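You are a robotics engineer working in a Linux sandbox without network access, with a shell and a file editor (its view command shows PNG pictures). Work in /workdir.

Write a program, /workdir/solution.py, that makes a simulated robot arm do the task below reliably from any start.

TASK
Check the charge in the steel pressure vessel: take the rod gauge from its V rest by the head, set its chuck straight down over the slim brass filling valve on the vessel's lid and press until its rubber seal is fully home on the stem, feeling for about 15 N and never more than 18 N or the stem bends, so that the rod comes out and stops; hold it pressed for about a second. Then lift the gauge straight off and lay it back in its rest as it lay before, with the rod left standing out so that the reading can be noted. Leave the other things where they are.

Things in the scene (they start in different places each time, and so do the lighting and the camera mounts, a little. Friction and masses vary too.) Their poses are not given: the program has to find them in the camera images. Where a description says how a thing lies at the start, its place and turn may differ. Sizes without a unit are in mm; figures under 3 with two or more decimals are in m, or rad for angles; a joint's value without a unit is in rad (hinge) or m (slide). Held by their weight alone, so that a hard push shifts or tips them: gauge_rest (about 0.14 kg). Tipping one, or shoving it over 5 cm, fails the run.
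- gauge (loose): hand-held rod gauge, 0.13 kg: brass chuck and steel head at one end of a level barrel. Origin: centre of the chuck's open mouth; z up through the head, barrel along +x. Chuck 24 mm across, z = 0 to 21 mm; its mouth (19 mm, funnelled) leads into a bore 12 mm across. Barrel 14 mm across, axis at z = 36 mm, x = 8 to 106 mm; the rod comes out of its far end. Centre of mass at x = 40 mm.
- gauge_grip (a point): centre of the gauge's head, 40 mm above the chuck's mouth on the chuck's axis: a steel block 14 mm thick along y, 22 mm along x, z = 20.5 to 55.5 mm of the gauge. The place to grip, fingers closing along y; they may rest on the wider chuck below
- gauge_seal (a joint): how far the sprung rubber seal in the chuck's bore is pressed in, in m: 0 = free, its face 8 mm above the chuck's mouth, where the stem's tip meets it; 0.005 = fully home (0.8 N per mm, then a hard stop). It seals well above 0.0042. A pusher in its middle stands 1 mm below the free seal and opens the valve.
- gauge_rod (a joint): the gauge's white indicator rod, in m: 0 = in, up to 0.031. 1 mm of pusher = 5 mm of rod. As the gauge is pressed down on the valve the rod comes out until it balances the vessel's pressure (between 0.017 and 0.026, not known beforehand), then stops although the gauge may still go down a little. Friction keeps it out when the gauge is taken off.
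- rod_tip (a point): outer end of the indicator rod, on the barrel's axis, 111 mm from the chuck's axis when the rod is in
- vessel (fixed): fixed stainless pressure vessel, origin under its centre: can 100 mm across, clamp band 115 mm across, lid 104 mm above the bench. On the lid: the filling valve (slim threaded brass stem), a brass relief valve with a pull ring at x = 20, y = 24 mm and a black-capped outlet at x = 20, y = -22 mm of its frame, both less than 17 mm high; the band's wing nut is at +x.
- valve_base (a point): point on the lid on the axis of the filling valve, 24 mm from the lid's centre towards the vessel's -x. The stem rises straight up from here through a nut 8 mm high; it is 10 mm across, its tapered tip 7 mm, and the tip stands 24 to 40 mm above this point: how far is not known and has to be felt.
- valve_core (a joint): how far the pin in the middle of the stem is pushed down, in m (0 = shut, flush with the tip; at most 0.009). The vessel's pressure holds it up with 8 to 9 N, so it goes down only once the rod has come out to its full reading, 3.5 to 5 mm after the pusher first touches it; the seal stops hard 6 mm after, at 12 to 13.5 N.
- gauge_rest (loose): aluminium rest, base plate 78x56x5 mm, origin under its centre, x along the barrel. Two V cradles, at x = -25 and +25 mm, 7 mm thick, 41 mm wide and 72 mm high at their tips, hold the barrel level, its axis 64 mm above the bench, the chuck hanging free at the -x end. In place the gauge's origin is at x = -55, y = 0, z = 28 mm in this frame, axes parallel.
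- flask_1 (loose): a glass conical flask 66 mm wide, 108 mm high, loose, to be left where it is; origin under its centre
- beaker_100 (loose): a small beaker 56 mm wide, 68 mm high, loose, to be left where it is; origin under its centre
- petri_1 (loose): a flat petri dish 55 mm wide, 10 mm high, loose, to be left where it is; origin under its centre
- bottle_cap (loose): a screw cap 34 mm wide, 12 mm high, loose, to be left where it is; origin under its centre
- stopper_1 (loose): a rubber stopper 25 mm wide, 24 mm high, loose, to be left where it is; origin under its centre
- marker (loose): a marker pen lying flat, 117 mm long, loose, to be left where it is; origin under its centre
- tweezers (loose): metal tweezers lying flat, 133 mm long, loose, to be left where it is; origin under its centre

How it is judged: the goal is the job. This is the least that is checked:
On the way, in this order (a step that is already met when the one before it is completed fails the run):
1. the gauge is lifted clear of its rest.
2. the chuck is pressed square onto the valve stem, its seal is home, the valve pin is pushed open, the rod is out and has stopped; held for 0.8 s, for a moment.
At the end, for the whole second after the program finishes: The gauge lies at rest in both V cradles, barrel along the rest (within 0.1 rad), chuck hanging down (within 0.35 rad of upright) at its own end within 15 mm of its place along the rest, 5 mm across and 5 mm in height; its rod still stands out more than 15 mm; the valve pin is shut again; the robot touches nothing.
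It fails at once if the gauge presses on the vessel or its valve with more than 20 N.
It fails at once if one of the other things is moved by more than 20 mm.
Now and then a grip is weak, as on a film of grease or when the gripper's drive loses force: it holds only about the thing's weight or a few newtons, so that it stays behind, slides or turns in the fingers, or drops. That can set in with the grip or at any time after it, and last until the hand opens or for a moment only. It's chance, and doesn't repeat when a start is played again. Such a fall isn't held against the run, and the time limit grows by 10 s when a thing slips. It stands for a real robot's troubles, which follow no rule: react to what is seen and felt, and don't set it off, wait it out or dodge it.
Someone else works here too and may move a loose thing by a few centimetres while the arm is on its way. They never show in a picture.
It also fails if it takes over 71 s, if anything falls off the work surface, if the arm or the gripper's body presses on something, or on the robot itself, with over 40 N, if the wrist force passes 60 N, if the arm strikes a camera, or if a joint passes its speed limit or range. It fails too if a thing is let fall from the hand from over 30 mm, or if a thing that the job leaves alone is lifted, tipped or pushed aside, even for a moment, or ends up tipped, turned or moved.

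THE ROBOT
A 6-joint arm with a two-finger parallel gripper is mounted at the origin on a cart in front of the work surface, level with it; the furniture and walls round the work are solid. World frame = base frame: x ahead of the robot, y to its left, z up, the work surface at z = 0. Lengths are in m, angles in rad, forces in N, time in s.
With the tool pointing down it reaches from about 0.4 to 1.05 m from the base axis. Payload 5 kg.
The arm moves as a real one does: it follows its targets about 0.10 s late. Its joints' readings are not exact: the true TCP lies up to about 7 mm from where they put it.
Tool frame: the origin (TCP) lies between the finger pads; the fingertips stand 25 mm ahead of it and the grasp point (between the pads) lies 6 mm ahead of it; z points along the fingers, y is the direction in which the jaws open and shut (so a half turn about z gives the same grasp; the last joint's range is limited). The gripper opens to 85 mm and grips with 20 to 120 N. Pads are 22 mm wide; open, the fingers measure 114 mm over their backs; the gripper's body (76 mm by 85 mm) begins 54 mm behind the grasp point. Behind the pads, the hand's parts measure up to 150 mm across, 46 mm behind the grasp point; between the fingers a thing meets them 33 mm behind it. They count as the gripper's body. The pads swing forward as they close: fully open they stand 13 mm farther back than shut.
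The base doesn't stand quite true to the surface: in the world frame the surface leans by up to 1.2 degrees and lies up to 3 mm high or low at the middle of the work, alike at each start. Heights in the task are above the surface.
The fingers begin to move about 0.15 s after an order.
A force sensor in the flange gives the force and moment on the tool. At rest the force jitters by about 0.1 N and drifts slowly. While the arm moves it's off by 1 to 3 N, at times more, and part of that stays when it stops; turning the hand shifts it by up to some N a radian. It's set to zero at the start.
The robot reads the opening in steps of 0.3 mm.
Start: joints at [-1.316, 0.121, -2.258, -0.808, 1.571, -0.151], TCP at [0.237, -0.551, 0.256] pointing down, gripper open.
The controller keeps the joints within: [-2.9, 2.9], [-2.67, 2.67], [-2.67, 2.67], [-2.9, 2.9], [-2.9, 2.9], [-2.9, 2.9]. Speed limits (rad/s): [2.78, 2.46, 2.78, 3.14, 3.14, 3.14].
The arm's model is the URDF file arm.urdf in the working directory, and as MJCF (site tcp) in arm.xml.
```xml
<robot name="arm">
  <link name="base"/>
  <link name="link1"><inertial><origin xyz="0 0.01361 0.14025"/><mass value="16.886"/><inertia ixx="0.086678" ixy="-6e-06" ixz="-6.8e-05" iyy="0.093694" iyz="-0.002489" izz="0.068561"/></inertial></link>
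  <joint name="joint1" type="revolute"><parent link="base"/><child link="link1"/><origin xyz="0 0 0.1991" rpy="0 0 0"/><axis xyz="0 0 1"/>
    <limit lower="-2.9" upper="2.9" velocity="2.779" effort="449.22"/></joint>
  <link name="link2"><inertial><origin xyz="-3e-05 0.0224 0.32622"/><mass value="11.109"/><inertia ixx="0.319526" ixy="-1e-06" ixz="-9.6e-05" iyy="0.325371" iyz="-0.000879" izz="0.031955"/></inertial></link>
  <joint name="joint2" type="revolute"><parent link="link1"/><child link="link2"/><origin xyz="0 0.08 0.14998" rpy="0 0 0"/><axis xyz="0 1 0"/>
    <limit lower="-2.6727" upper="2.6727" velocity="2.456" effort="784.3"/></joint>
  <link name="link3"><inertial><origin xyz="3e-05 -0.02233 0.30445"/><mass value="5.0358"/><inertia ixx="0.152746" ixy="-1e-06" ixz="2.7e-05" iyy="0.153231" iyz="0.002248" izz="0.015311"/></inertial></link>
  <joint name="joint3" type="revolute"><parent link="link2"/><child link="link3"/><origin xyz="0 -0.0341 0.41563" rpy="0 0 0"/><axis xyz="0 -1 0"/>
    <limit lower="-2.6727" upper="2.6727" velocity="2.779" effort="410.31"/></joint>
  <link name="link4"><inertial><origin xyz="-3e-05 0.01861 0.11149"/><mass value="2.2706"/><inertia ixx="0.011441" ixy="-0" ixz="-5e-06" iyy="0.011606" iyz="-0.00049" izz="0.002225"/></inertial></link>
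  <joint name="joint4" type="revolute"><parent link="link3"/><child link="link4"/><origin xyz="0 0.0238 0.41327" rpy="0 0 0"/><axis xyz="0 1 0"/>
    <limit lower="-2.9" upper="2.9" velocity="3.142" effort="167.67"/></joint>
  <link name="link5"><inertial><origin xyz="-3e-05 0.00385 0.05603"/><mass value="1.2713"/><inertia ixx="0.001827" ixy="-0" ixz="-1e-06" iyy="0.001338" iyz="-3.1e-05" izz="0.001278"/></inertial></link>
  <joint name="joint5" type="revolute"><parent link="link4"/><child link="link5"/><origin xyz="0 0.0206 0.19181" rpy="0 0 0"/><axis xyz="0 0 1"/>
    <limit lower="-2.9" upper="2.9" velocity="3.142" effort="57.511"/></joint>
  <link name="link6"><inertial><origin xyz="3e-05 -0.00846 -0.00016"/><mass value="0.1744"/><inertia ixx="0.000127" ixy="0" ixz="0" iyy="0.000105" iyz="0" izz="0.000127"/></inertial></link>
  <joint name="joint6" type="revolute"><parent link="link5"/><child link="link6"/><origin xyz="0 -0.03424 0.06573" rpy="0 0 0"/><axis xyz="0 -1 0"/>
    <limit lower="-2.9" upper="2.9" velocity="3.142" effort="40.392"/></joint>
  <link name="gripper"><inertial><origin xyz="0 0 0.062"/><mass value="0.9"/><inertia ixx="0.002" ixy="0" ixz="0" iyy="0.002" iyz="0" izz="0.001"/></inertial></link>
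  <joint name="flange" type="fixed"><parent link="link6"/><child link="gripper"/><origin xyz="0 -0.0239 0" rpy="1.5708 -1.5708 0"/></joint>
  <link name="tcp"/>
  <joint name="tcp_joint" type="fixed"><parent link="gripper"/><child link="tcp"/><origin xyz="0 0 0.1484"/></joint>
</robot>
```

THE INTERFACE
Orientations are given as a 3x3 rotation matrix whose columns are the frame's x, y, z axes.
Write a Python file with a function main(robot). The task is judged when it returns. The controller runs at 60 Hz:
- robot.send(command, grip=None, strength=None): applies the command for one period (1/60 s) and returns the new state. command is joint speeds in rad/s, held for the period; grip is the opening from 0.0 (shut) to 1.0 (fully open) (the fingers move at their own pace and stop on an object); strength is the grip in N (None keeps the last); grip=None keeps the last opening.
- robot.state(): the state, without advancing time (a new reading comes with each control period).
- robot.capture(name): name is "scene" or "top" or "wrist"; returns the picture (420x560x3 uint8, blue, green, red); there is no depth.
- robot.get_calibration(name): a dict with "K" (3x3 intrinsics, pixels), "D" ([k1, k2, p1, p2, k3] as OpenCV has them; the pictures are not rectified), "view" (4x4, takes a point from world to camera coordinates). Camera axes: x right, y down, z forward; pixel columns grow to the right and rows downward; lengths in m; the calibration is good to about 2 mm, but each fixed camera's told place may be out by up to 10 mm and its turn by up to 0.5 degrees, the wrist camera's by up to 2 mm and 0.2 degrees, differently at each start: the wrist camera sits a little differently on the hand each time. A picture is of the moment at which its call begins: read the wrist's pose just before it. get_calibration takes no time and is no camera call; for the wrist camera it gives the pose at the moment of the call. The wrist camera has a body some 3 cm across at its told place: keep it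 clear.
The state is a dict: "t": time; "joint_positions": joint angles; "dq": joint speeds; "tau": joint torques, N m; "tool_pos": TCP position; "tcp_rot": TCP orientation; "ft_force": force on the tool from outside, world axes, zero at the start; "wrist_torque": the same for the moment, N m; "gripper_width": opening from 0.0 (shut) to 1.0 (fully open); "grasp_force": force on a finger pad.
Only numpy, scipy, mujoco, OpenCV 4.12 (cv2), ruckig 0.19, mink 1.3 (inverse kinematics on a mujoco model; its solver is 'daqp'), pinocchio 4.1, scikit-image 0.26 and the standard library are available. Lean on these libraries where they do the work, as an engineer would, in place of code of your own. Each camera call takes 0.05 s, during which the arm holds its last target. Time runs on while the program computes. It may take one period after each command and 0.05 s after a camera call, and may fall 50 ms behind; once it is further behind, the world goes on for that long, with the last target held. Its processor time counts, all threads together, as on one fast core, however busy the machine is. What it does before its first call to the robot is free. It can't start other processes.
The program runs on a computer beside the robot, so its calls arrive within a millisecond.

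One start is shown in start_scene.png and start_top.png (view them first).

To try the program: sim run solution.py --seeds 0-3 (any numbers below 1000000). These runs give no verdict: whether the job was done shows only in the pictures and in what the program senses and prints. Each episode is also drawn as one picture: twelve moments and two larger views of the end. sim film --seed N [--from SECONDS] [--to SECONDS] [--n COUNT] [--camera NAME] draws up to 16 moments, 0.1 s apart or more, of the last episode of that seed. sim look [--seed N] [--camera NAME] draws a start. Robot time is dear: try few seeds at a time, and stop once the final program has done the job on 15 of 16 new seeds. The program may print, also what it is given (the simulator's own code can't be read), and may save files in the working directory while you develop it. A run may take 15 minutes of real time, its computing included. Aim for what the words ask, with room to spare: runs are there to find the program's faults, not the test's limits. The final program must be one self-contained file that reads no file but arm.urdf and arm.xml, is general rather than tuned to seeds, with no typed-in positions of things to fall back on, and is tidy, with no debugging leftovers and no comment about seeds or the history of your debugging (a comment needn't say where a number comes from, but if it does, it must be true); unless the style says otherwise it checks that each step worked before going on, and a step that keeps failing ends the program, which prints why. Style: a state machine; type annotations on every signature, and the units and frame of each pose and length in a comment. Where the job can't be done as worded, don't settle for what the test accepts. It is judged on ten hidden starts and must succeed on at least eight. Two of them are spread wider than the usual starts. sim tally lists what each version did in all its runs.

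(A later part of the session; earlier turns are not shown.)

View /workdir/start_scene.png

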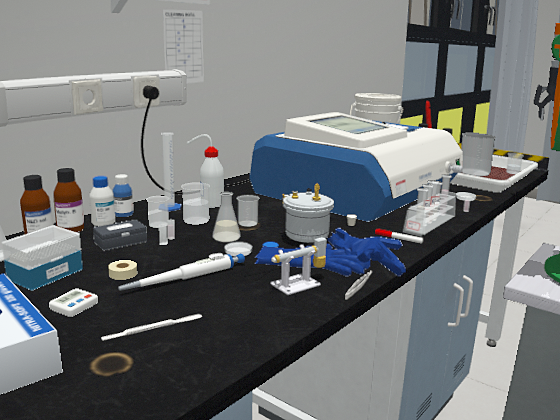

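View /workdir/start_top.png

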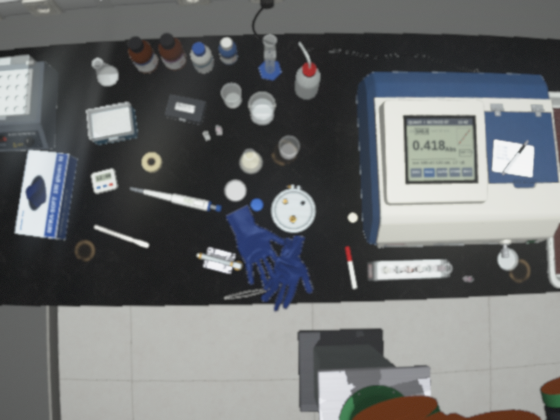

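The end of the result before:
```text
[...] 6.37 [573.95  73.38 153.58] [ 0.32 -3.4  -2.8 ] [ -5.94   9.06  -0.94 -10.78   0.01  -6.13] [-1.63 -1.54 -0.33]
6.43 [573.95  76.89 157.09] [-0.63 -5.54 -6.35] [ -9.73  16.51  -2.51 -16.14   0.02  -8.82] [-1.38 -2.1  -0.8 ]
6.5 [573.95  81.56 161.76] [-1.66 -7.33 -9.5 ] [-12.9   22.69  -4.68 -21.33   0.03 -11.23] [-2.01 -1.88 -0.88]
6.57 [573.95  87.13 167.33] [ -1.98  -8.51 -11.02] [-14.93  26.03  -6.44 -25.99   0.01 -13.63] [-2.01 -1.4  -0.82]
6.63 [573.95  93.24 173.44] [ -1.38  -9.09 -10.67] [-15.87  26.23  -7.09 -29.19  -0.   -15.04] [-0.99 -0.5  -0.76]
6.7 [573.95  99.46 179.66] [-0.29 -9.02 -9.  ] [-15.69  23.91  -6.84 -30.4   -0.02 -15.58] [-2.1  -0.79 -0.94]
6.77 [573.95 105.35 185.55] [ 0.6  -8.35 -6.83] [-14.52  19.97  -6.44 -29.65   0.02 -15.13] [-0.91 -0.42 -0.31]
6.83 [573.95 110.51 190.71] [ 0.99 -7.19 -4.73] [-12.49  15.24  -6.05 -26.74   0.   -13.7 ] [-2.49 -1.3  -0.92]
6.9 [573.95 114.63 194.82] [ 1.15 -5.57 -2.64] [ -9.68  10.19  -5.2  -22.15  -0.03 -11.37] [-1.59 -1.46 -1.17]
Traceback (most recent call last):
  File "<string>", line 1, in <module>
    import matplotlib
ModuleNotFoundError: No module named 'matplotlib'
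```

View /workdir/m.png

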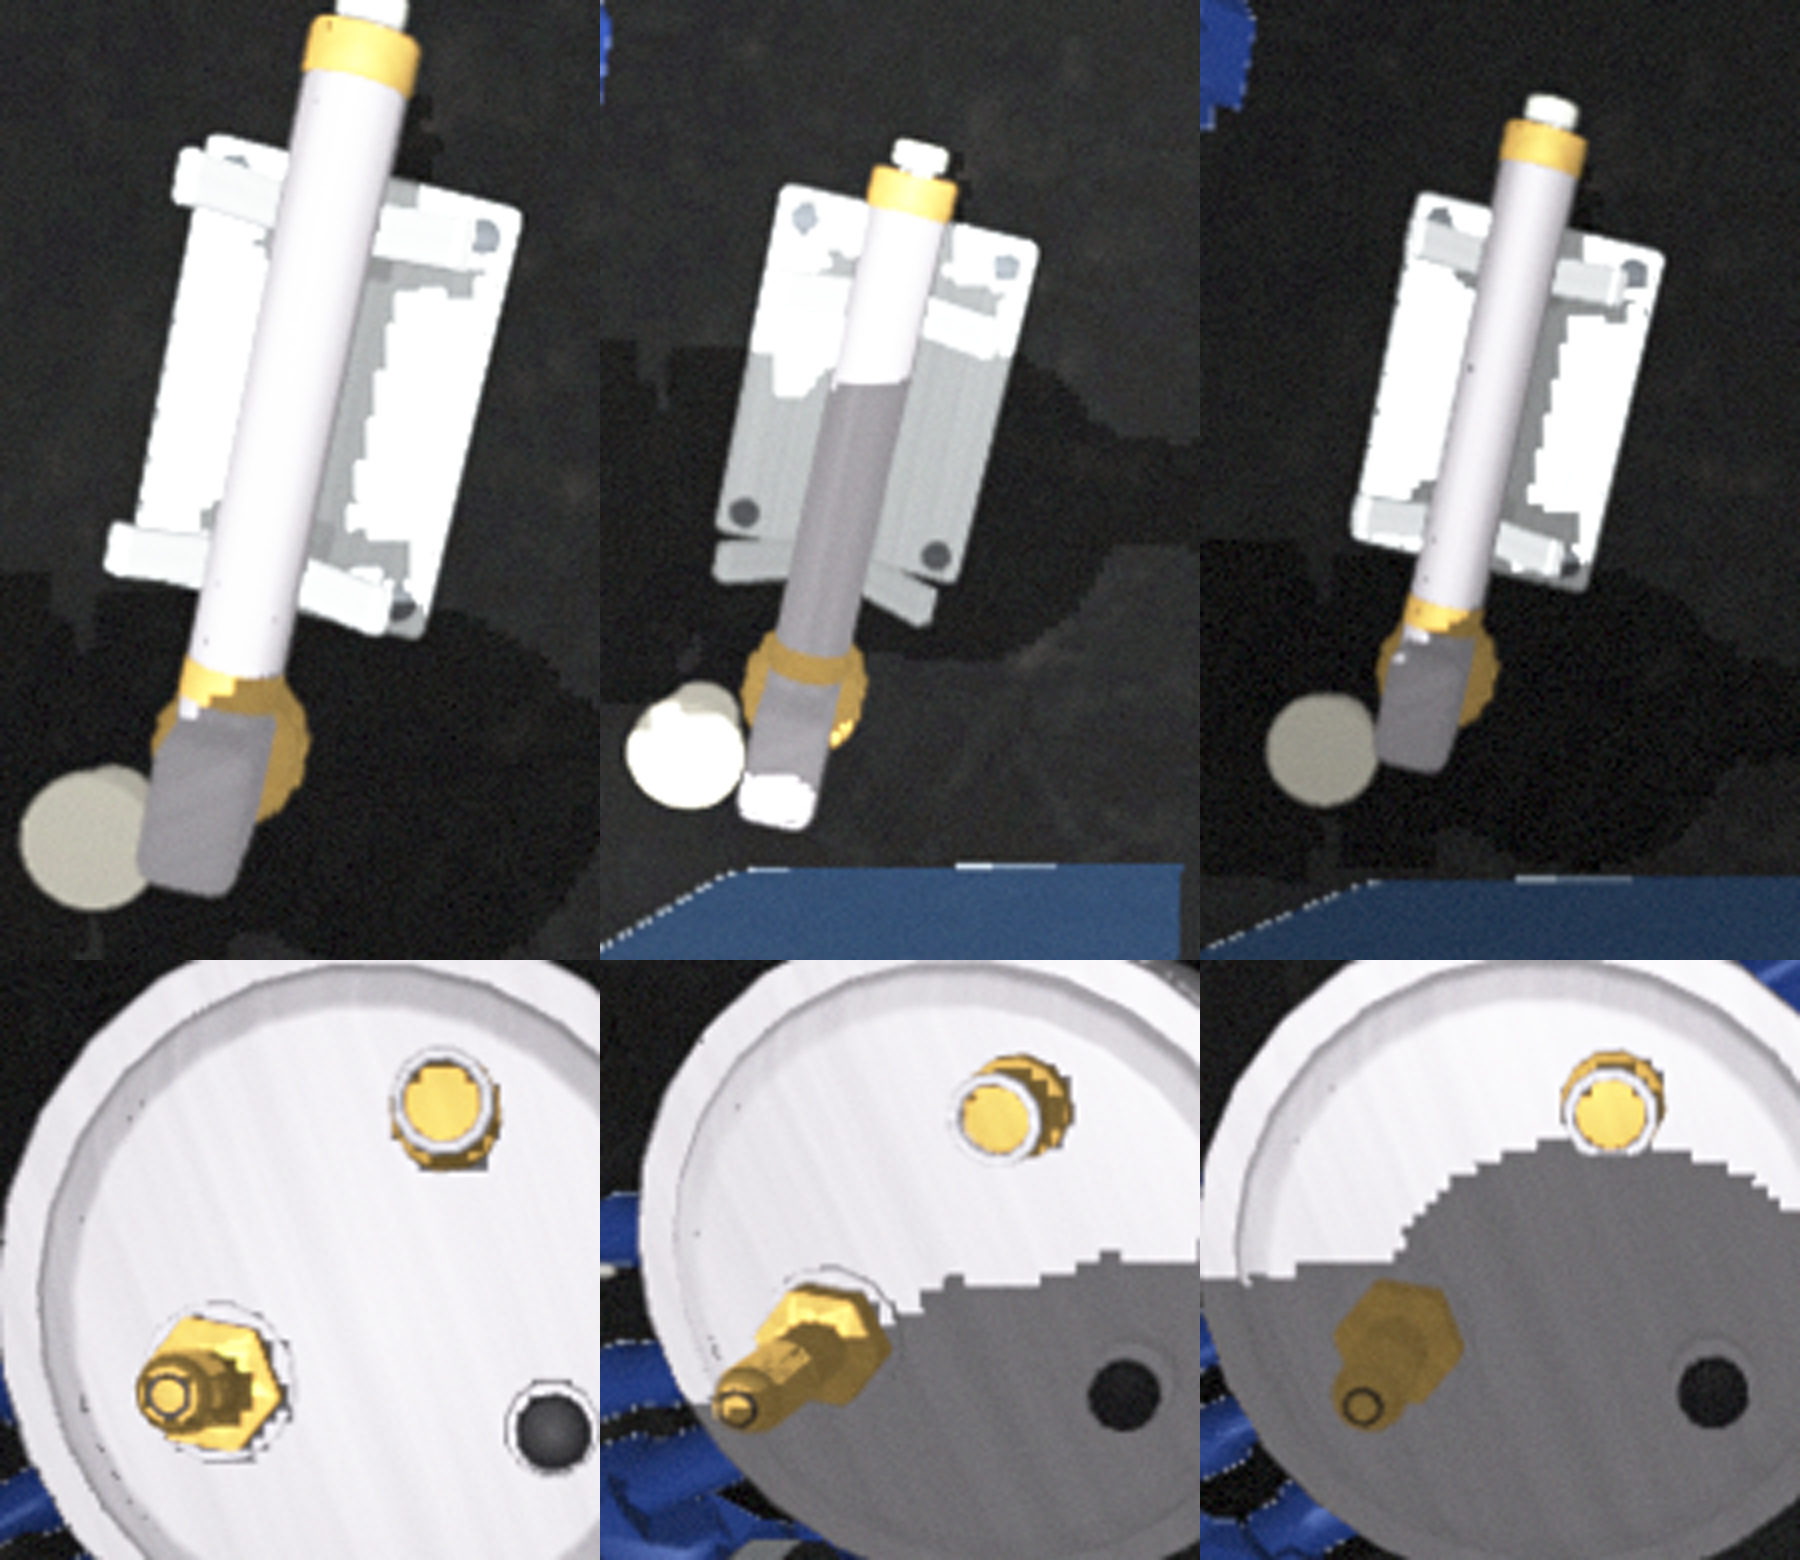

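```bash
cd /workdir; mkdir -p dev/tops; time (for s in $(seq 0 79); do f=$(sim look --seed $s --camera top | sed 's/picture: //'); mv $f dev/tops/$s.png; done); ls dev/tops | wc -l; python -c "
import mujoco;print(mujoco.__version__);print(mujoco.mj_multiRay.__doc__)"
```

```text
80
3.10.0
mj_multiRay(m: mujoco._structs.MjModel, d: mujoco._structs.MjData, pnt: typing.Annotated[numpy.typing.NDArray[numpy.float64], "[3, 1]"], vec: typing.Annotated[numpy.typing.NDArray[numpy.float64], "[m, 1]"], geomgroup: typing.Annotated[numpy.typing.NDArray[numpy.uint8], "[6, 1]"] | None, flg_static: bool, bodyexclude: typing.SupportsInt | typing.SupportsIndex, geomid: typing.Annotated[numpy.typing.NDArray[numpy.int32], "[m, 1]", "flags.writeable"], dist: typing.Annotated[numpy.typing.NDArray[numpy.float64], "[m, 1]", "flags.writeable"], normal: typing.Annotated[numpy.typing.NDArray[numpy.float64], "[m, 1]", "flags.writeable"] | None, nray: typing.SupportsInt | typing.SupportsIndex, cutoff: typing.SupportsFloat | typing.SupportsIndex) -> None

Intersect multiple rays emanating from a single point, compute normals if given. Similar semantics to mj_ray, but vec, normal and dist are arrays. Geoms further than cutoff are ignored.


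real	2m37.263s
user	0m2.231s
sys	0m0.494s
```

```bash
cd /workdir; cat > dev/c.py <<'E'
import cv2,numpy as np,pickle,sys,time
sh,log=pickle.load(open('dev/d3.pkl','rb'))
class View:
    def __init__(s,im,cal):
        s.K=cal['K']; s.V=cal['view']; s.im=cv2.undistort(im,s.K,cal['D'])
        b,g,r=cv2.split(s.im.astype(np.float32))
        s.y=np.maximum(np.minimum(r,1.35*g)-b,0); s.l=np.minimum(r,g)
        s.brass=np.clip((s.y/(r+30)-.06)/.2,0,1); s.solid=np.clip((s.l-55)/40,0,1)
    def proj(s,p):
        c=(p@s.V[:3,:3].T+s.V[:3,3])@s.K.T; return c[...,:2]/c[...,2:]
def search(v,probes,lo,hi,cell,yaws):
    pad=int(max(np.hypot(p[0],p[1]) for p in probes)*1e-3/cell)+2
    nx,ny=((np.array(hi)-lo)/cell).astype(int)+1
    P=v.K@v.V[:3]; L={}
    for x,y,z,ch,w in probes:
        if (z,ch) not in L:
            G=np.array([[cell,0,lo[0]-pad*cell],[0,cell,lo[1]-pad*cell],[0,0,z*1e-3],[0,0,1]])
            L[z,ch]=cv2.warpPerspective(getattr(v,ch),P@G,(nx+2*pad,ny+2*pad),flags=cv2.INTER_LINEAR|cv2.WARP_INVERSE_MAP)
    S=np.zeros((len(yaws),ny,nx),np.float32)
    for k,a in enumerate(yaws):
        c,s=np.cos(a)*1e-3/cell,np.sin(a)*1e-3/cell
        for x,y,z,ch,w in probes:
            i,j=pad+round(s*x+c*y),pad+round(c*x-s*y); S[k]+=w*L[z,ch][i:i+ny,j:j+nx]
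    S/=sum(p[4] for p in probes if p[4]>0)
    k,i,j=np.unravel_index(S.argmax(),S.shape); best=S[k,i,j]
    m=S.max(0); r=int(.04/cell); m[max(i-r,0):i+r,max(j-r,0):j+r]=-1
    flip=S[(k+len(yaws)//2+np.arange(-8,9))%len(yaws)].max()
    return np.array([lo[0]+j*cell,lo[1]+i*cell,yaws[k]]),best,m.max(),flip
G=[(x,0,66,'solid',1) for x in range(-6,107,10)]+[(x,0,66,'brass',-.7) for x in range(26,92,10)]+[(102,0,66,'brass',4),(13,0,66,'brass',3),(0,10,48,'brass',1),(0,-10,48,'brass',1),(-3,0,82,'brass',-1),(-5,0,82,'solid',2)]
G+=[(x,y,66,'solid',-.7) for x in(-6,4,104,112) for y in(-20,20)]+[(-24,0,66,'solid',-1),(150,0,66,'solid',-1)]+[(x,y,66,'solid',.4) for x in (30,80) for y in(-14,14)]
G+=[(x,y,66,'brass',-1) for x in(13,102) for y in(-20,20)]
ang=np.arange(16)*np.pi/8
V=[(52*np.cos(a),52*np.sin(a),104,'solid',1) for a in ang]+[(64*np.cos(a),64*np.sin(a),104,'solid',-.6) for a in ang]+[(42*np.cos(a),42*np.sin(a),104,'brass',-.4) for a in ang]
V+=[(-24+x,y,112,'brass',1.5) for x,y in((4,0),(-4,0),(0,4),(0,-4))]+[(20,24,112,'brass',3),(20,-22,112,'solid',-3),(20,-22,112,'brass',-3),(0,0,104,'solid',3),(0,0,104,'brass',-2)]
if __name__=='__main__':
  out=[]
  for n in range(80):
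    v=View(cv2.imread(f'dev/tops/{n}.png'),sh[0]['cal']); t=time.process_time()
    g,*gs=search(v,G,(.35,-.2),(.95,.8),.003,np.arange(72)*np.pi/36-np.pi)
    w,*ws=search(v,V,(.35,-.2),(.95,.8),.003,np.arange(36)*np.pi/18-np.pi)
    d=w[:2]-g[:2]; c,s=np.cos(g[2]),np.sin(g[2])
    print(n,g.round(3),np.round(gs,2),w.round(3),np.round(ws,2),'rel',round(1e3*(c*d[0]+s*d[1])),round(1e3*(c*d[1]-s*d[0])),round(time.process_time()-t,2))
    im=cv2.resize(v.im,None,fx=1,fy=1)
    a=v.proj(np.array([[g[0],g[1],.066],[g[0]+.106*c,g[1]+.106*s,.066],[w[0],w[1],.104],[w[0]-.024*np.cos(w[2]),w[1]-.024*np.sin(w[2]),.112]])).round().astype(int)
    cv2.line(im,a[0],a[1],(0,255,0));cv2.circle(im,a[0],2,(0,0,255));cv2.line(im,a[2],a[3],(0,0,255))
    out.append(im[130:320,150:390])
  cv2.imwrite('m.png',np.vstack([np.hstack(out[i:i+8]) for i in range(0,80,8)]))
E
python dev/c.py
```

View /workdir/m.png

```text
0 [0.482 0.289 1.745] [0.97 0.76 0.76] [ 0.518  0.163 -0.349] [0.84 0.47 0.62] rel -130 -14 0.14
1 [0.548 0.244 1.484] [0.96 0.79 0.79] [0.434 0.31  1.047] [0.85 0.49 0.64] rel 56 119 0.13
2 [0.428 0.289 1.222] [0.97 0.78 0.76] [ 0.614  0.178 -0.524] [0.89 0.5  0.63] rel -41 -213 0.12
3 [0.566 0.076 1.309] [0.95 0.78 0.78] [0.533 0.346 0.349] [0.85 0.47 0.62] rel 252 102 0.12
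4 [0.446 0.31  1.309] [0.97 0.79 0.79] [ 0.527  0.151 -0.349] [0.82 0.46 0.61] rel -133 -119 0.12
5 [0.497 0.256 1.222] [0.92 0.77 0.77] [ 0.449  0.502 -0.175] [0.85 0.45 0.62] rel 215 129 0.12
6 [0.452 0.31  1.484] [0.91 0.75 0.71] [0.605 0.169 0.   ] [0.79 0.51 0.56] rel -127 -165 0.12
7 [0.653 0.268 1.833] [0.96 0.8  0.8 ] [ 0.527  0.346 -0.698] [0.82 0.53 0.59] rel 108 102 0.12
8 [0.503 0.298 1.484] [0.92 0.75 0.75] [0.608 0.241 0.698] [0.85 0.53 0.59] rel -48 -110 0.13
9 [0.59  0.136 1.92 ] [0.96 0.79 0.78] [0.404 0.346 0.698] [0.8  0.49 0.56] rel 261 103 0.13
10 [0.554 0.262 1.833] [0.95 0.78 0.76] [ 0.596  0.151 -0.349] [0.86 0.46 0.63] rel -118 -12 0.14
11 [0.467 0.337 1.222] [0.9  0.76 0.75] [ 0.659  0.151 -1.047] [0.83 0.46 0.6 ] rel -109 -244 0.13
12 [0.59  0.187 1.222] [0.93 0.77 0.77] [ 0.443  0.334 -0.175] [0.81 0.47 0.6 ] rel 88 188 0.13
13 [0.581 0.154 1.222] [0.95 0.78 0.76] [ 0.41   0.442 -0.349] [0.74 0.53 0.56] rel 212 259 0.13
14 [0.545 0.196 1.745] [0.96 0.8  0.8 ] [0.407 0.523 1.047] [0.83 0.47 0.59] rel 346 79 0.13
15 [0.431 0.271 1.484] [0.9  0.74 0.73] [ 0.527  0.241 -0.873] [0.67 0.48 0.5 ] rel -22 -98 0.13
16 [0.542 0.223 1.92 ] [0.96 0.74 0.73] [0.524 0.43  0.   ] [0.84 0.5  0.63] rel 201 -54 0.13
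17 [0.515 0.394 1.745] [0.97 0.76 0.75] [0.638 0.199 0.   ] [0.85 0.46 0.6 ] rel -213 -87 0.12
18 [0.53  0.187 1.658] [0.91 0.78 0.75] [ 0.512  0.448 -0.524] [0.89 0.52 0.64] rel 262 -5 0.12
19 [0.599 0.166 1.658] [0.92 0.79 0.79] [ 0.41   0.319 -0.698] [0.82 0.52 0.58] rel 169 175 0.12
20 [0.587 0.145 2.007] [0.95 0.79 0.79] [0.602 0.319 0.   ] [0.86 0.51 0.63] rel 151 -87 0.12
21 [0.512 0.283 1.309] [0.94 0.78 0.72] [ 0.629  0.148 -0.349] [0.86 0.46 0.62] rel -100 -148 0.12
22 [0.539 0.13  1.92 ] [0.96 0.77 0.77] [0.479 0.367 0.   ] [0.82 0.5  0.61] rel 243 -25 0.12
23 [0.482 0.307 1.396] [0.97 0.79 0.78] [ 0.59   0.178 -0.349] [0.86 0.47 0.66] rel -108 -129 0.13
24 [0.545 0.181 1.222] [0.92 0.75 0.73] [0.461 0.442 0.   ] [0.84 0.47 0.61] rel 217 168 0.12
25 [0.419 0.364 1.745] [0.94 0.76 0.73] [0.506 0.238 0.   ] [0.83 0.49 0.59] rel -139 -64 0.13
26 [0.551 0.298 1.309] [0.92 0.76 0.75] [0.653 0.145 0.349] [0.84 0.45 0.6 ] rel -121 -138 0.13
27 [0.608 0.214 1.309] [0.94 0.8  0.76] [0.452 0.454 0.175] [0.87 0.53 0.64] rel 191 213 0.13
28 [0.521 0.376 2.007] [0.9  0.76 0.76] [ 0.62   0.181 -1.047] [0.84 0.45 0.59] rel -219 -7 0.13
29 [0.392 0.418 1.571] [0.92 0.76 0.73] [ 0.53   0.166 -0.698] [0.84 0.46 0.6 ] rel -252 -138 0.13
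30 [0.494 0.355 1.222] [0.88 0.77 0.68] [ 0.536  0.142 -0.175] [0.88 0.46 0.63] rel -186 -112 0.13
31 [0.608 0.112 1.309] [0.95 0.78 0.78] [0.518 0.364 0.   ] [0.82 0.46 0.6 ] rel 220 152 0.12
32 [0.605 0.238 1.745] [0.94 0.79 0.79] [ 0.482  0.523 -0.349] [0.81 0.46 0.6 ] rel 302 72 0.13
33 [0.491 0.061 1.658] [0.98 0.77 0.77] [ 0.461  0.313 -0.349] [0.83 0.51 0.66] rel 254 8 0.12
34 [0.569 0.301 1.92 ] [0.96 0.79 0.74] [0.536 0.166 0.   ] [0.79 0.46 0.56] rel -116 77 0.13
35 [0.539 0.127 1.92 ] [0.97 0.77 0.77] [0.551 0.352 0.349] [0.84 0.47 0.59] rel 207 -88 0.13
36 [0.569 0.298 1.833] [0.95 0.78 0.78] [0.587 0.157 0.175] [0.83 0.46 0.58] rel -141 19 0.13
37 [0.494 0.097 1.134] [0.94 0.78 0.78] [0.416 0.433 0.349] [0.83 0.54 0.61] rel 272 213 0.13
38 [0.437 0.214 1.571] [0.98 0.79 0.79] [0.551 0.199 0.   ] [0.82 0.47 0.57] rel -15 -114 0.12
39 [0.674 0.061 1.309] [0.96 0.79 0.79] [ 0.455  0.469 -0.175] [0.85 0.45 0.62] rel 337 317 0.12
40 [0.605 0.088 1.484] [0.94 0.79 0.79] [ 0.572  0.328 -1.222] [0.8  0.5  0.59] rel 236 54 0.13
41 [0.479 0.328 1.745] [0.94 0.78 0.78] [0.569 0.166 0.698] [0.81 0.48 0.58] rel -175 -61 0.12
42 [0.518 0.31  1.745] [0.88 0.74 0.73] [0.65  0.157 0.349] [0.77 0.46 0.56] rel -174 -103 0.13
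43 [0.458 0.232 1.396] [0.95 0.79 0.79] [0.617 0.148 0.349] [0.86 0.47 0.62] rel -55 -171 0.12
44 [0.524 0.34  1.484] [0.93 0.8  0.77] [0.554 0.115 0.873] [0.85 0.46 0.61] rel -222 -49 0.12
45 [0.455 0.442 1.658] [0.91 0.79 0.71] [0.611 0.157 0.524] [0.87 0.53 0.64] rel -298 -131 0.12
46 [0.554 0.256 1.833] [0.96 0.77 0.76] [0.566 0.154 0.524] [0.8  0.46 0.58] rel -102 15 0.13
47 [0.566 0.343 1.92 ] [0.94 0.76 0.76] [ 0.581  0.145 -0.873] [0.82 0.47 0.58] rel -191 54 0.13
48 [0.524 0.295 1.571] [0.95 0.78 0.76] [0.512 0.121 0.175] [0.85 0.49 0.63] rel -174 12 0.12
49 [0.62  0.259 1.92 ] [0.93 0.77 0.77] [0.503 0.262 0.698] [0.84 0.46 0.6 ] rel 43 109 0.13
50 [0.464 0.34  1.571] [0.94 0.78 0.73] [0.62  0.139 0.873] [0.87 0.48 0.62] rel -201 -156 0.12
51 [0.548 0.196 1.745] [0.97 0.79 0.79] [ 0.491  0.499 -0.175] [0.81 0.46 0.6 ] rel 308 4 0.12
52 [0.605 0.103 1.134] [0.94 0.78 0.77] [ 0.503  0.391 -1.047] [0.89 0.48 0.65] rel 218 214 0.13
53 [0.668 0.154 1.745] [0.95 0.78 0.78] [0.491 0.46  1.047] [0.85 0.45 0.61] rel 332 121 0.12
54 [0.575 0.073 1.222] [0.91 0.75 0.73] [ 0.587  0.292 -0.524] [0.77 0.45 0.54] rel 210 64 0.12
55 [0.548 0.085 1.92 ] [0.96 0.8  0.8 ] [ 0.452  0.361 -0.349] [0.83 0.52 0.61] rel 292 -4 0.13
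56 [0.524 0.337 1.484] [0.93 0.77 0.76] [0.677 0.139 0.698] [0.84 0.49 0.63] rel -184 -170 0.12
57 [0.443 0.352 1.745] [0.94 0.78 0.78] [0.509 0.211 0.   ] [0.87 0.46 0.61] rel -150 -41 0.13
58 [0.533 0.292 1.309] [0.93 0.76 0.71] [0.458 0.418 0.   ] [0.85 0.5  0.62] rel 102 105 0.12
59 [0.56  0.184 1.92 ] [0.96 0.78 0.77] [0.449 0.406 0.   ] [0.84 0.54 0.6 ] rel 247 28 0.12
60 [0.533 0.07  1.92 ] [0.97 0.79 0.79] [0.428 0.304 0.524] [0.86 0.52 0.59] rel 256 19 0.12
61 [0.551 0.208 2.007] [0.92 0.74 0.72] [0.395 0.364 0.   ] [0.75 0.49 0.53] rel 207 75 0.12
62 [0.59  0.208 1.833] [0.95 0.77 0.77] [ 0.461  0.466 -0.524] [0.85 0.49 0.6 ] rel 283 58 0.13
63 [0.5   0.058 1.484] [0.94 0.79 0.79] [ 0.542  0.262 -0.349] [0.87 0.46 0.65] rel 207 -24 0.13
64 [0.614 0.16  1.571] [0.9  0.76 0.73] [0.449 0.364 0.   ] [0.84 0.55 0.59] rel 204 165 0.13
65 [0.458 0.112 1.309] [0.88 0.77 0.73] [ 0.458  0.421 -0.175] [0.9  0.53 0.64] rel 298 80 0.12
66 [0.572 0.133 1.571] [0.94 0.77 0.77] [0.449 0.364 0.524] [0.85 0.45 0.64] rel 231 123 0.12
67 [0.503 0.07  1.396] [0.97 0.78 0.78] [ 0.425  0.334 -0.524] [0.88 0.52 0.64] rel 246 123 0.12
68 [0.566 0.304 1.484] [0.91 0.76 0.73] [0.581 0.205 0.349] [0.86 0.46 0.64] rel -97 -24 0.13
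69 [0.404 0.298 1.484] [0.89 0.75 0.72] [0.614 0.283 0.349] [0.86 0.46 0.63] rel 3 -211 0.12
70 [0.389 0.313 1.134] [0.92 0.76 0.76] [0.509 0.286 0.698] [0.84 0.46 0.61] rel 26 -120 0.13
71 [0.458 0.373 1.309] [0.96 0.73 0.73] [0.512 0.169 0.524] [0.72 0.49 0.5 ] rel -183 -105 0.13
72 [0.503 0.154 1.222] [0.97 0.8  0.8 ] [ 0.425  0.415 -0.873] [0.85 0.53 0.61] rel 219 163 0.13
73 [0.626 0.1   1.222] [0.91 0.76 0.73] [0.401 0.358 0.524] [0.81 0.51 0.59] rel 165 300 0.12
74 [0.644 0.079 1.833] [0.95 0.78 0.78] [0.41  0.409 0.698] [0.85 0.53 0.62] rel 379 141 0.12
75 [0.572 0.316 1.833] [0.93 0.79 0.74] [0.551 0.196 0.524] [0.88 0.46 0.63] rel -110 51 0.12
76 [0.563 0.322 1.92 ] [0.94 0.76 0.76] [0.665 0.208 0.175] [0.85 0.46 0.63] rel -142 -57 0.11
77 [0.545 0.208 1.222] [0.93 0.78 0.78] [ 0.395  0.343 -0.349] [0.8  0.51 0.58] rel 76 187 0.11
78 [0.566 0.253 1.396] [0.91 0.77 0.77] [0.497 0.478 0.524] [0.85 0.46 0.63] rel 210 107 0.11
79 [0.632 0.088 1.396] [0.95 0.79 0.79] [ 0.401  0.49  -0.873] [0.76 0.52 0.55] rel 356 297 0.12
```

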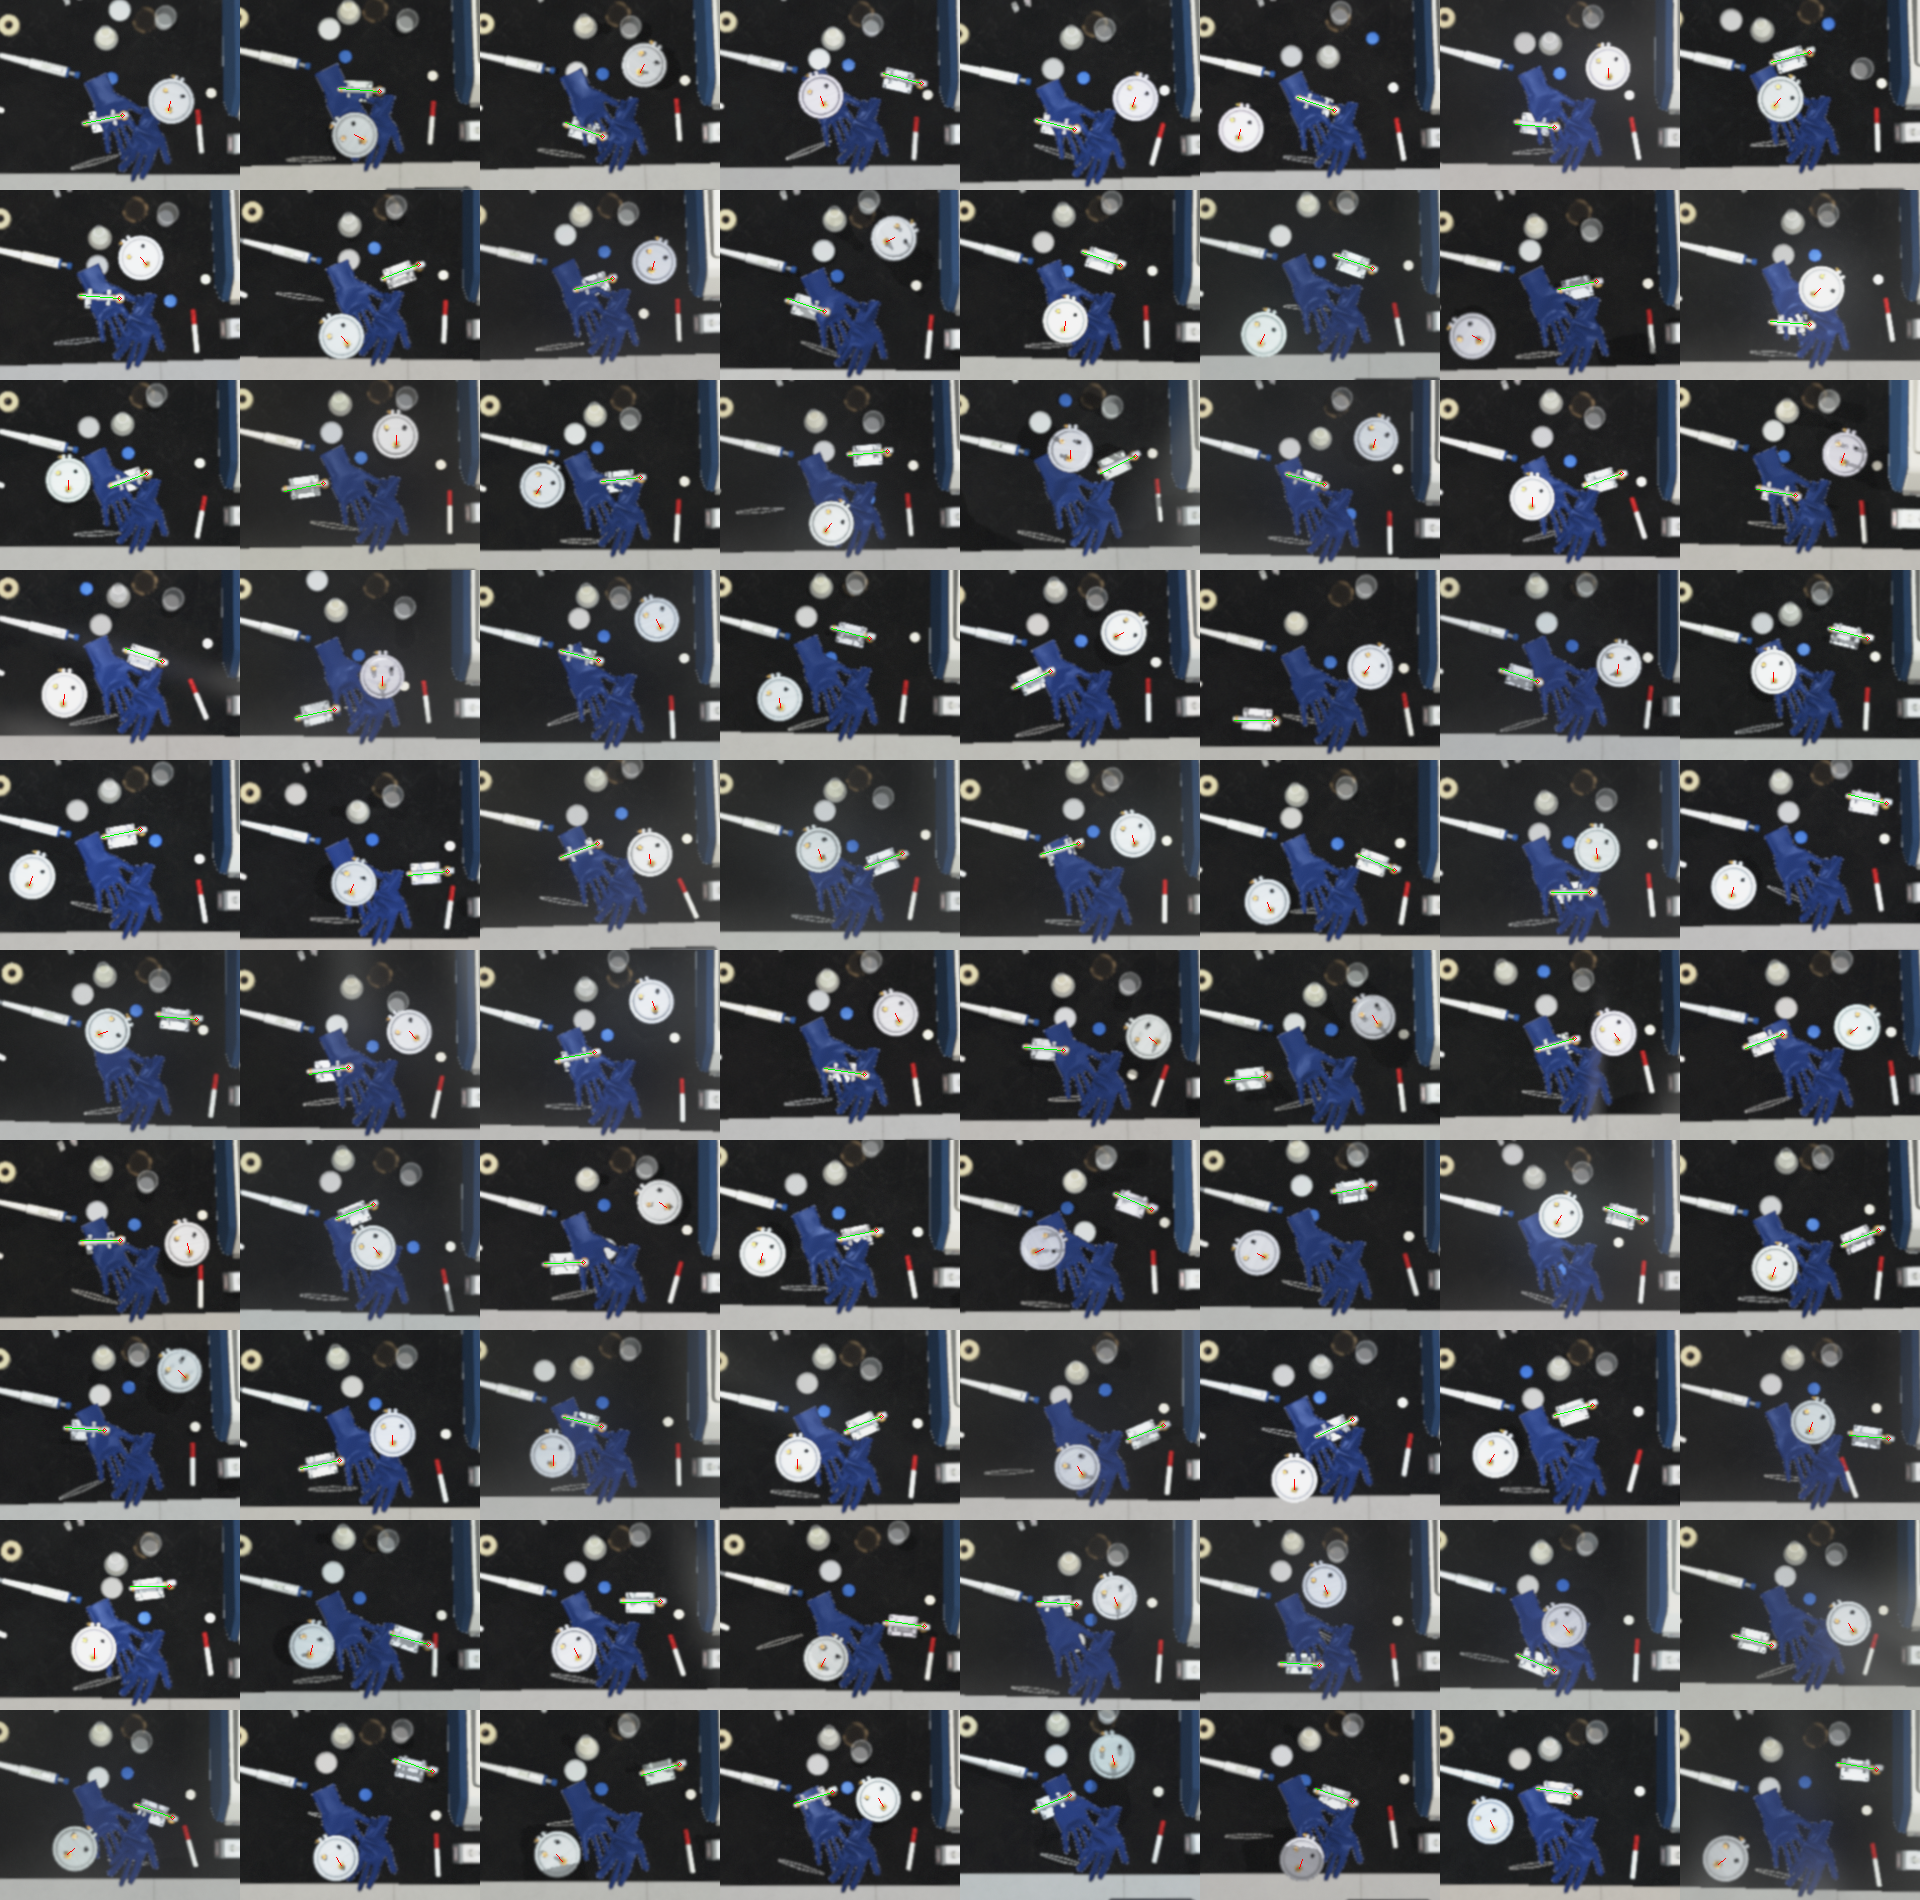

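```bash
cd /workdir; cat > dev/f.py <<'E'
import cv2,numpy as np,pickle,sys,time,mujoco
from scipy.spatial.transform import Rotation as Rot
sys.path.insert(0,'dev')
from c import *
np.set_printoptions(precision=2,suppress=True,linewidth=200)
def pose(p,R):
    T=np.eye(4);T[:3,:3]=R;T[:3,3]=p;return T
def rz(a): return Rot.from_euler('z',a).as_matrix()
def cyl(a,b,r,n=24):
    a,b=np.array(a,float),np.array(b,float); d=(b-a)/np.linalg.norm(b-a); u=np.cross(d,[0,1,0]); w=np.cross(d,u)
    t=np.arange(n)*2*np.pi/n; ring=r*(np.outer(np.cos(t),u)+np.outer(np.sin(t),w)); return np.vstack([a+ring,b+ring])
def box(lo,hi): return np.array([[x,y,z] for x in(lo[0],hi[0]) for y in(lo[1],hi[1]) for z in(lo[2],hi[2])],float)
class Shape:
    def __init__(s,parts):
        s.v=[p[0]*1e-3 for p in parts]; s.mat=np.array([p[1] for p in parts]+[0])
        spec=mujoco.MjSpec()
        for i,v in enumerate(s.v):
            spec.add_mesh(name=str(i),uservert=v.ravel()); spec.worldbody.add_geom(type=mujoco.mjtGeom.mjGEOM_MESH,meshname=str(i))
        s.m=spec.compile(); s.d=mujoco.MjData(s.m); mujoco.mj_forward(s.m,s.d)
    def hit(s,view,T,uv):
        C=np.linalg.inv(view.V@T); d=np.c_[uv,np.ones(len(uv))]@np.linalg.inv(view.K).T@C[:3,:3].T
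        g=np.zeros(len(uv),np.int32); dist=np.zeros(len(uv))
        mujoco.mj_multiRay(s.m,s.d,C[:3,3].copy(),d.ravel(),None,True,-1,g,dist,None,len(uv),10.)
        return g
    def outline(s,view,T,step=3):
        P,N,I=[],[],[]
        for i,v in enumerate(s.v):
            uv=view.proj(v@T[:3,:3].T+T[:3,3]); h=cv2.convexHull(uv.astype(np.float32),returnPoints=False)[:,0]; h=np.r_[h,h[0]]
            e=np.diff(uv[h],axis=0); l=np.linalg.norm(e,axis=1); cum=np.r_[0,l.cumsum()]
            t=np.arange(step/2,cum[-1],step); k=np.searchsorted(cum,t)-1; f=((t-cum[k])/l[k])[:,None]
            P.append(v[h[k]]*(1-f)+v[h[k+1]]*f); N.append(np.c_[e[k,1],-e[k,0]]/l[k,None]); I.append(np.full(len(t),i))
        P,N,I=np.vstack(P),np.vstack(N),np.concatenate(I); uv=view.proj(P@T[:3,:3].T+T[:3,3])
        a,b=s.hit(view,T,uv-.7*N),s.hit(view,T,uv+1.5*N)
        ok=(a==I)&(s.mat[a]!=s.mat[b])&(uv>3).all(1)&(uv<[556,416]).all(1)
        br=(s.mat[a]==2)|(s.mat[b]==2); N=N*np.where(s.mat[b]==2,-1,1)[:,None]
        return P[ok],N[ok],uv[ok],br[ok],I[ok]
def samp(im,uv): return cv2.remap(im,uv[...,0].astype(np.float32),uv[...,1].astype(np.float32),cv2.INTER_LINEAR,borderMode=cv2.BORDER_REPLICATE)
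def edges(v,uv,N,br,L):
    t=np.arange(-L-2,L+2.01,.5); g=uv[:,None]+t[None,:,None]*N[:,None]
    cls=np.where(br[:,None],samp(v.brass,g),samp(v.solid,g)); raw=np.where(br[:,None],samp(v.y,g),samp(v.l,g))
    step=cls[:,:-8]-cls[:,8:]; drop=raw[:,2:-6]-raw[:,6:-2]; tc=t[4:-4]
    sc=np.clip(step,0,1)*np.maximum(drop,0)/(raw[:,:-8]+30)*np.exp(-.5*(tc/L)**2)
    k=sc.argmax(1); r=np.arange(len(k))
    idx=np.clip(k[:,None]+4+np.arange(-3,3),0,len(t)-2); w=np.maximum(raw[r[:,None],idx]-raw[r[:,None],idx+1],0)**2+1e-6
    return (w*(t[idx]+.25)).sum(1)/w.sum(1),(step[r,k]>.4)&(sc[r,k]>.1)
def fit(shape,views,T0,sig,Ls=(8,5,3,2,2),dbg=None):
    T=T0.copy(); x=np.zeros(6); W=np.diag(1/np.array(sig)**2)
    for L in Ls:
        Js,ds,n=[],[],0; info=[]
        for v in views:
            P,N,uv,br,I=shape.outline(v,T); d,ok=edges(v,uv,N,br,L); n+=len(P)
            C=v.V@T; c=P@C[:3,:3].T+C[:3,3]; f=v.K[0,0]
            g=np.c_[N*f/c[:,2:],-f*(N*c[:,:2]).sum(1)/c[:,2]**2]@C[:3,:3]
            Js.append(np.c_[g,np.cross(P,g)][ok]); ds.append(d[ok]); info.append((P,N,uv,br,I,d,ok))
        J,d=np.vstack(Js),np.concatenate(ds); dx=np.zeros(6)
        for _ in range(6):
            w=1/(1+((d-J@dx)/(.25*L))**2)
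            dx=np.linalg.solve(J.T@(J*w[:,None])+W,J.T@(w*d)-W@x)
        x+=dx; T=T@pose(dx[:3],Rot.from_rotvec(dx[3:]).as_matrix())
    if dbg is not None: dbg[:]=info
    return T,(np.abs(d-J@dx)<1).sum()/n
def draw(v,info,f=4,size=(150,240)):
    P,N,uv,br,I,d,ok=info; c=(uv.min(0)+uv.max(0))/2; o=np.clip((c-np.array(size)/2).astype(int),0,np.array([560,420])-size)
    im=cv2.resize(v.im[o[1]:o[1]+size[1],o[0]:o[0]+size[0]],None,fx=f,fy=f,interpolation=cv2.INTER_CUBIC)
    for p,n,dd,k in zip(uv,N,d,ok):
        a=tuple(((p-o+.5)*f).astype(int)); cv2.circle(im,a,1,(0,255,0) if k and abs(dd)<1 else (0,0,255),-1)
    return im
def rbox(lo,hi,r):
    lo,hi=np.array(lo,float),np.array(hi,float)
    return np.vstack([box(lo+r*m,hi-r*m) for m in 1-np.eye(3)])
def gauge(a=16,b=98,c=106,r1=7.6,r2=7.6,ch=12,rr=1.5,s0=11):
    return Shape([(cyl((0,0,0),(0,0,21),ch),2),(rbox((-11,-7,20.5),(11,7,55.5),rr),1),(cyl((s0,0,36),(a,0,36),r1),2),(cyl((a,0,36),(b,0,36),7),1),(cyl((b,0,36),(c,0,36),r2),2)])
def show(T): return np.r_[T[:3,3]*1e3,Rot.from_matrix(T[:3,:3]).as_euler('xyz',degrees=True)]
if __name__=='__main__':
    W=[View(s['im'],s['cal']) for s in sh if s['cam']=='wrist']; S=gauge()
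    g,*_=search(W[1],G,(.5,0),(.65,.15),.002,np.arange(72)*np.pi/36); print(g,_)
    T0=pose([g[0],g[1],.028],rz(g[2])); dbg=[]
    for vs in ([W[1]],[W[2]],[W[3]],W[1:4]):
        t=time.process_time();T,q=fit(S,vs,T0,[.01,.01,.01,.05,.05,.1],dbg=dbg); print(show(T),q,time.process_time()-t)
    cv2.imwrite('m.png',np.hstack([draw(v,i) for v,i in zip(W[1:4],dbg)]))
    for P,N,uv,br,I,d,ok in dbg: print([round(np.median(d[ok&(I==i)]),2) for i in range(5)])
E
python dev/f.py
```

View /workdir/m.png

```text
[0.56 0.09 1.31] [np.float32(0.99999994), np.float32(0.5268238), np.float32(0.5268238)]
[560.36  83.2   23.33   1.29   3.99  76.88] 0.4840764331210191 0.010944626999999985
[560.86  83.38  25.1    1.25   4.22  76.97] 0.485 0.010995054999999976
[560.65  82.11  20.96   1.01   3.61  76.69] 0.4909090909090909 0.009933054999999857
[560.86  83.15  25.32   1.12   4.45  76.97] 0.4583333333333333 0.027743011999999956
[np.float64(0.28), np.float64(0.53), np.float64(0.13), np.float64(0.25), np.float64(-1.23)]
[np.float64(0.03), np.float64(0.22), np.float64(-0.16), np.float64(0.06), np.float64(0.01)]
[np.float64(0.06), np.float64(0.26), np.float64(-0.08), np.float64(0.31), np.float64(0.75)]
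```

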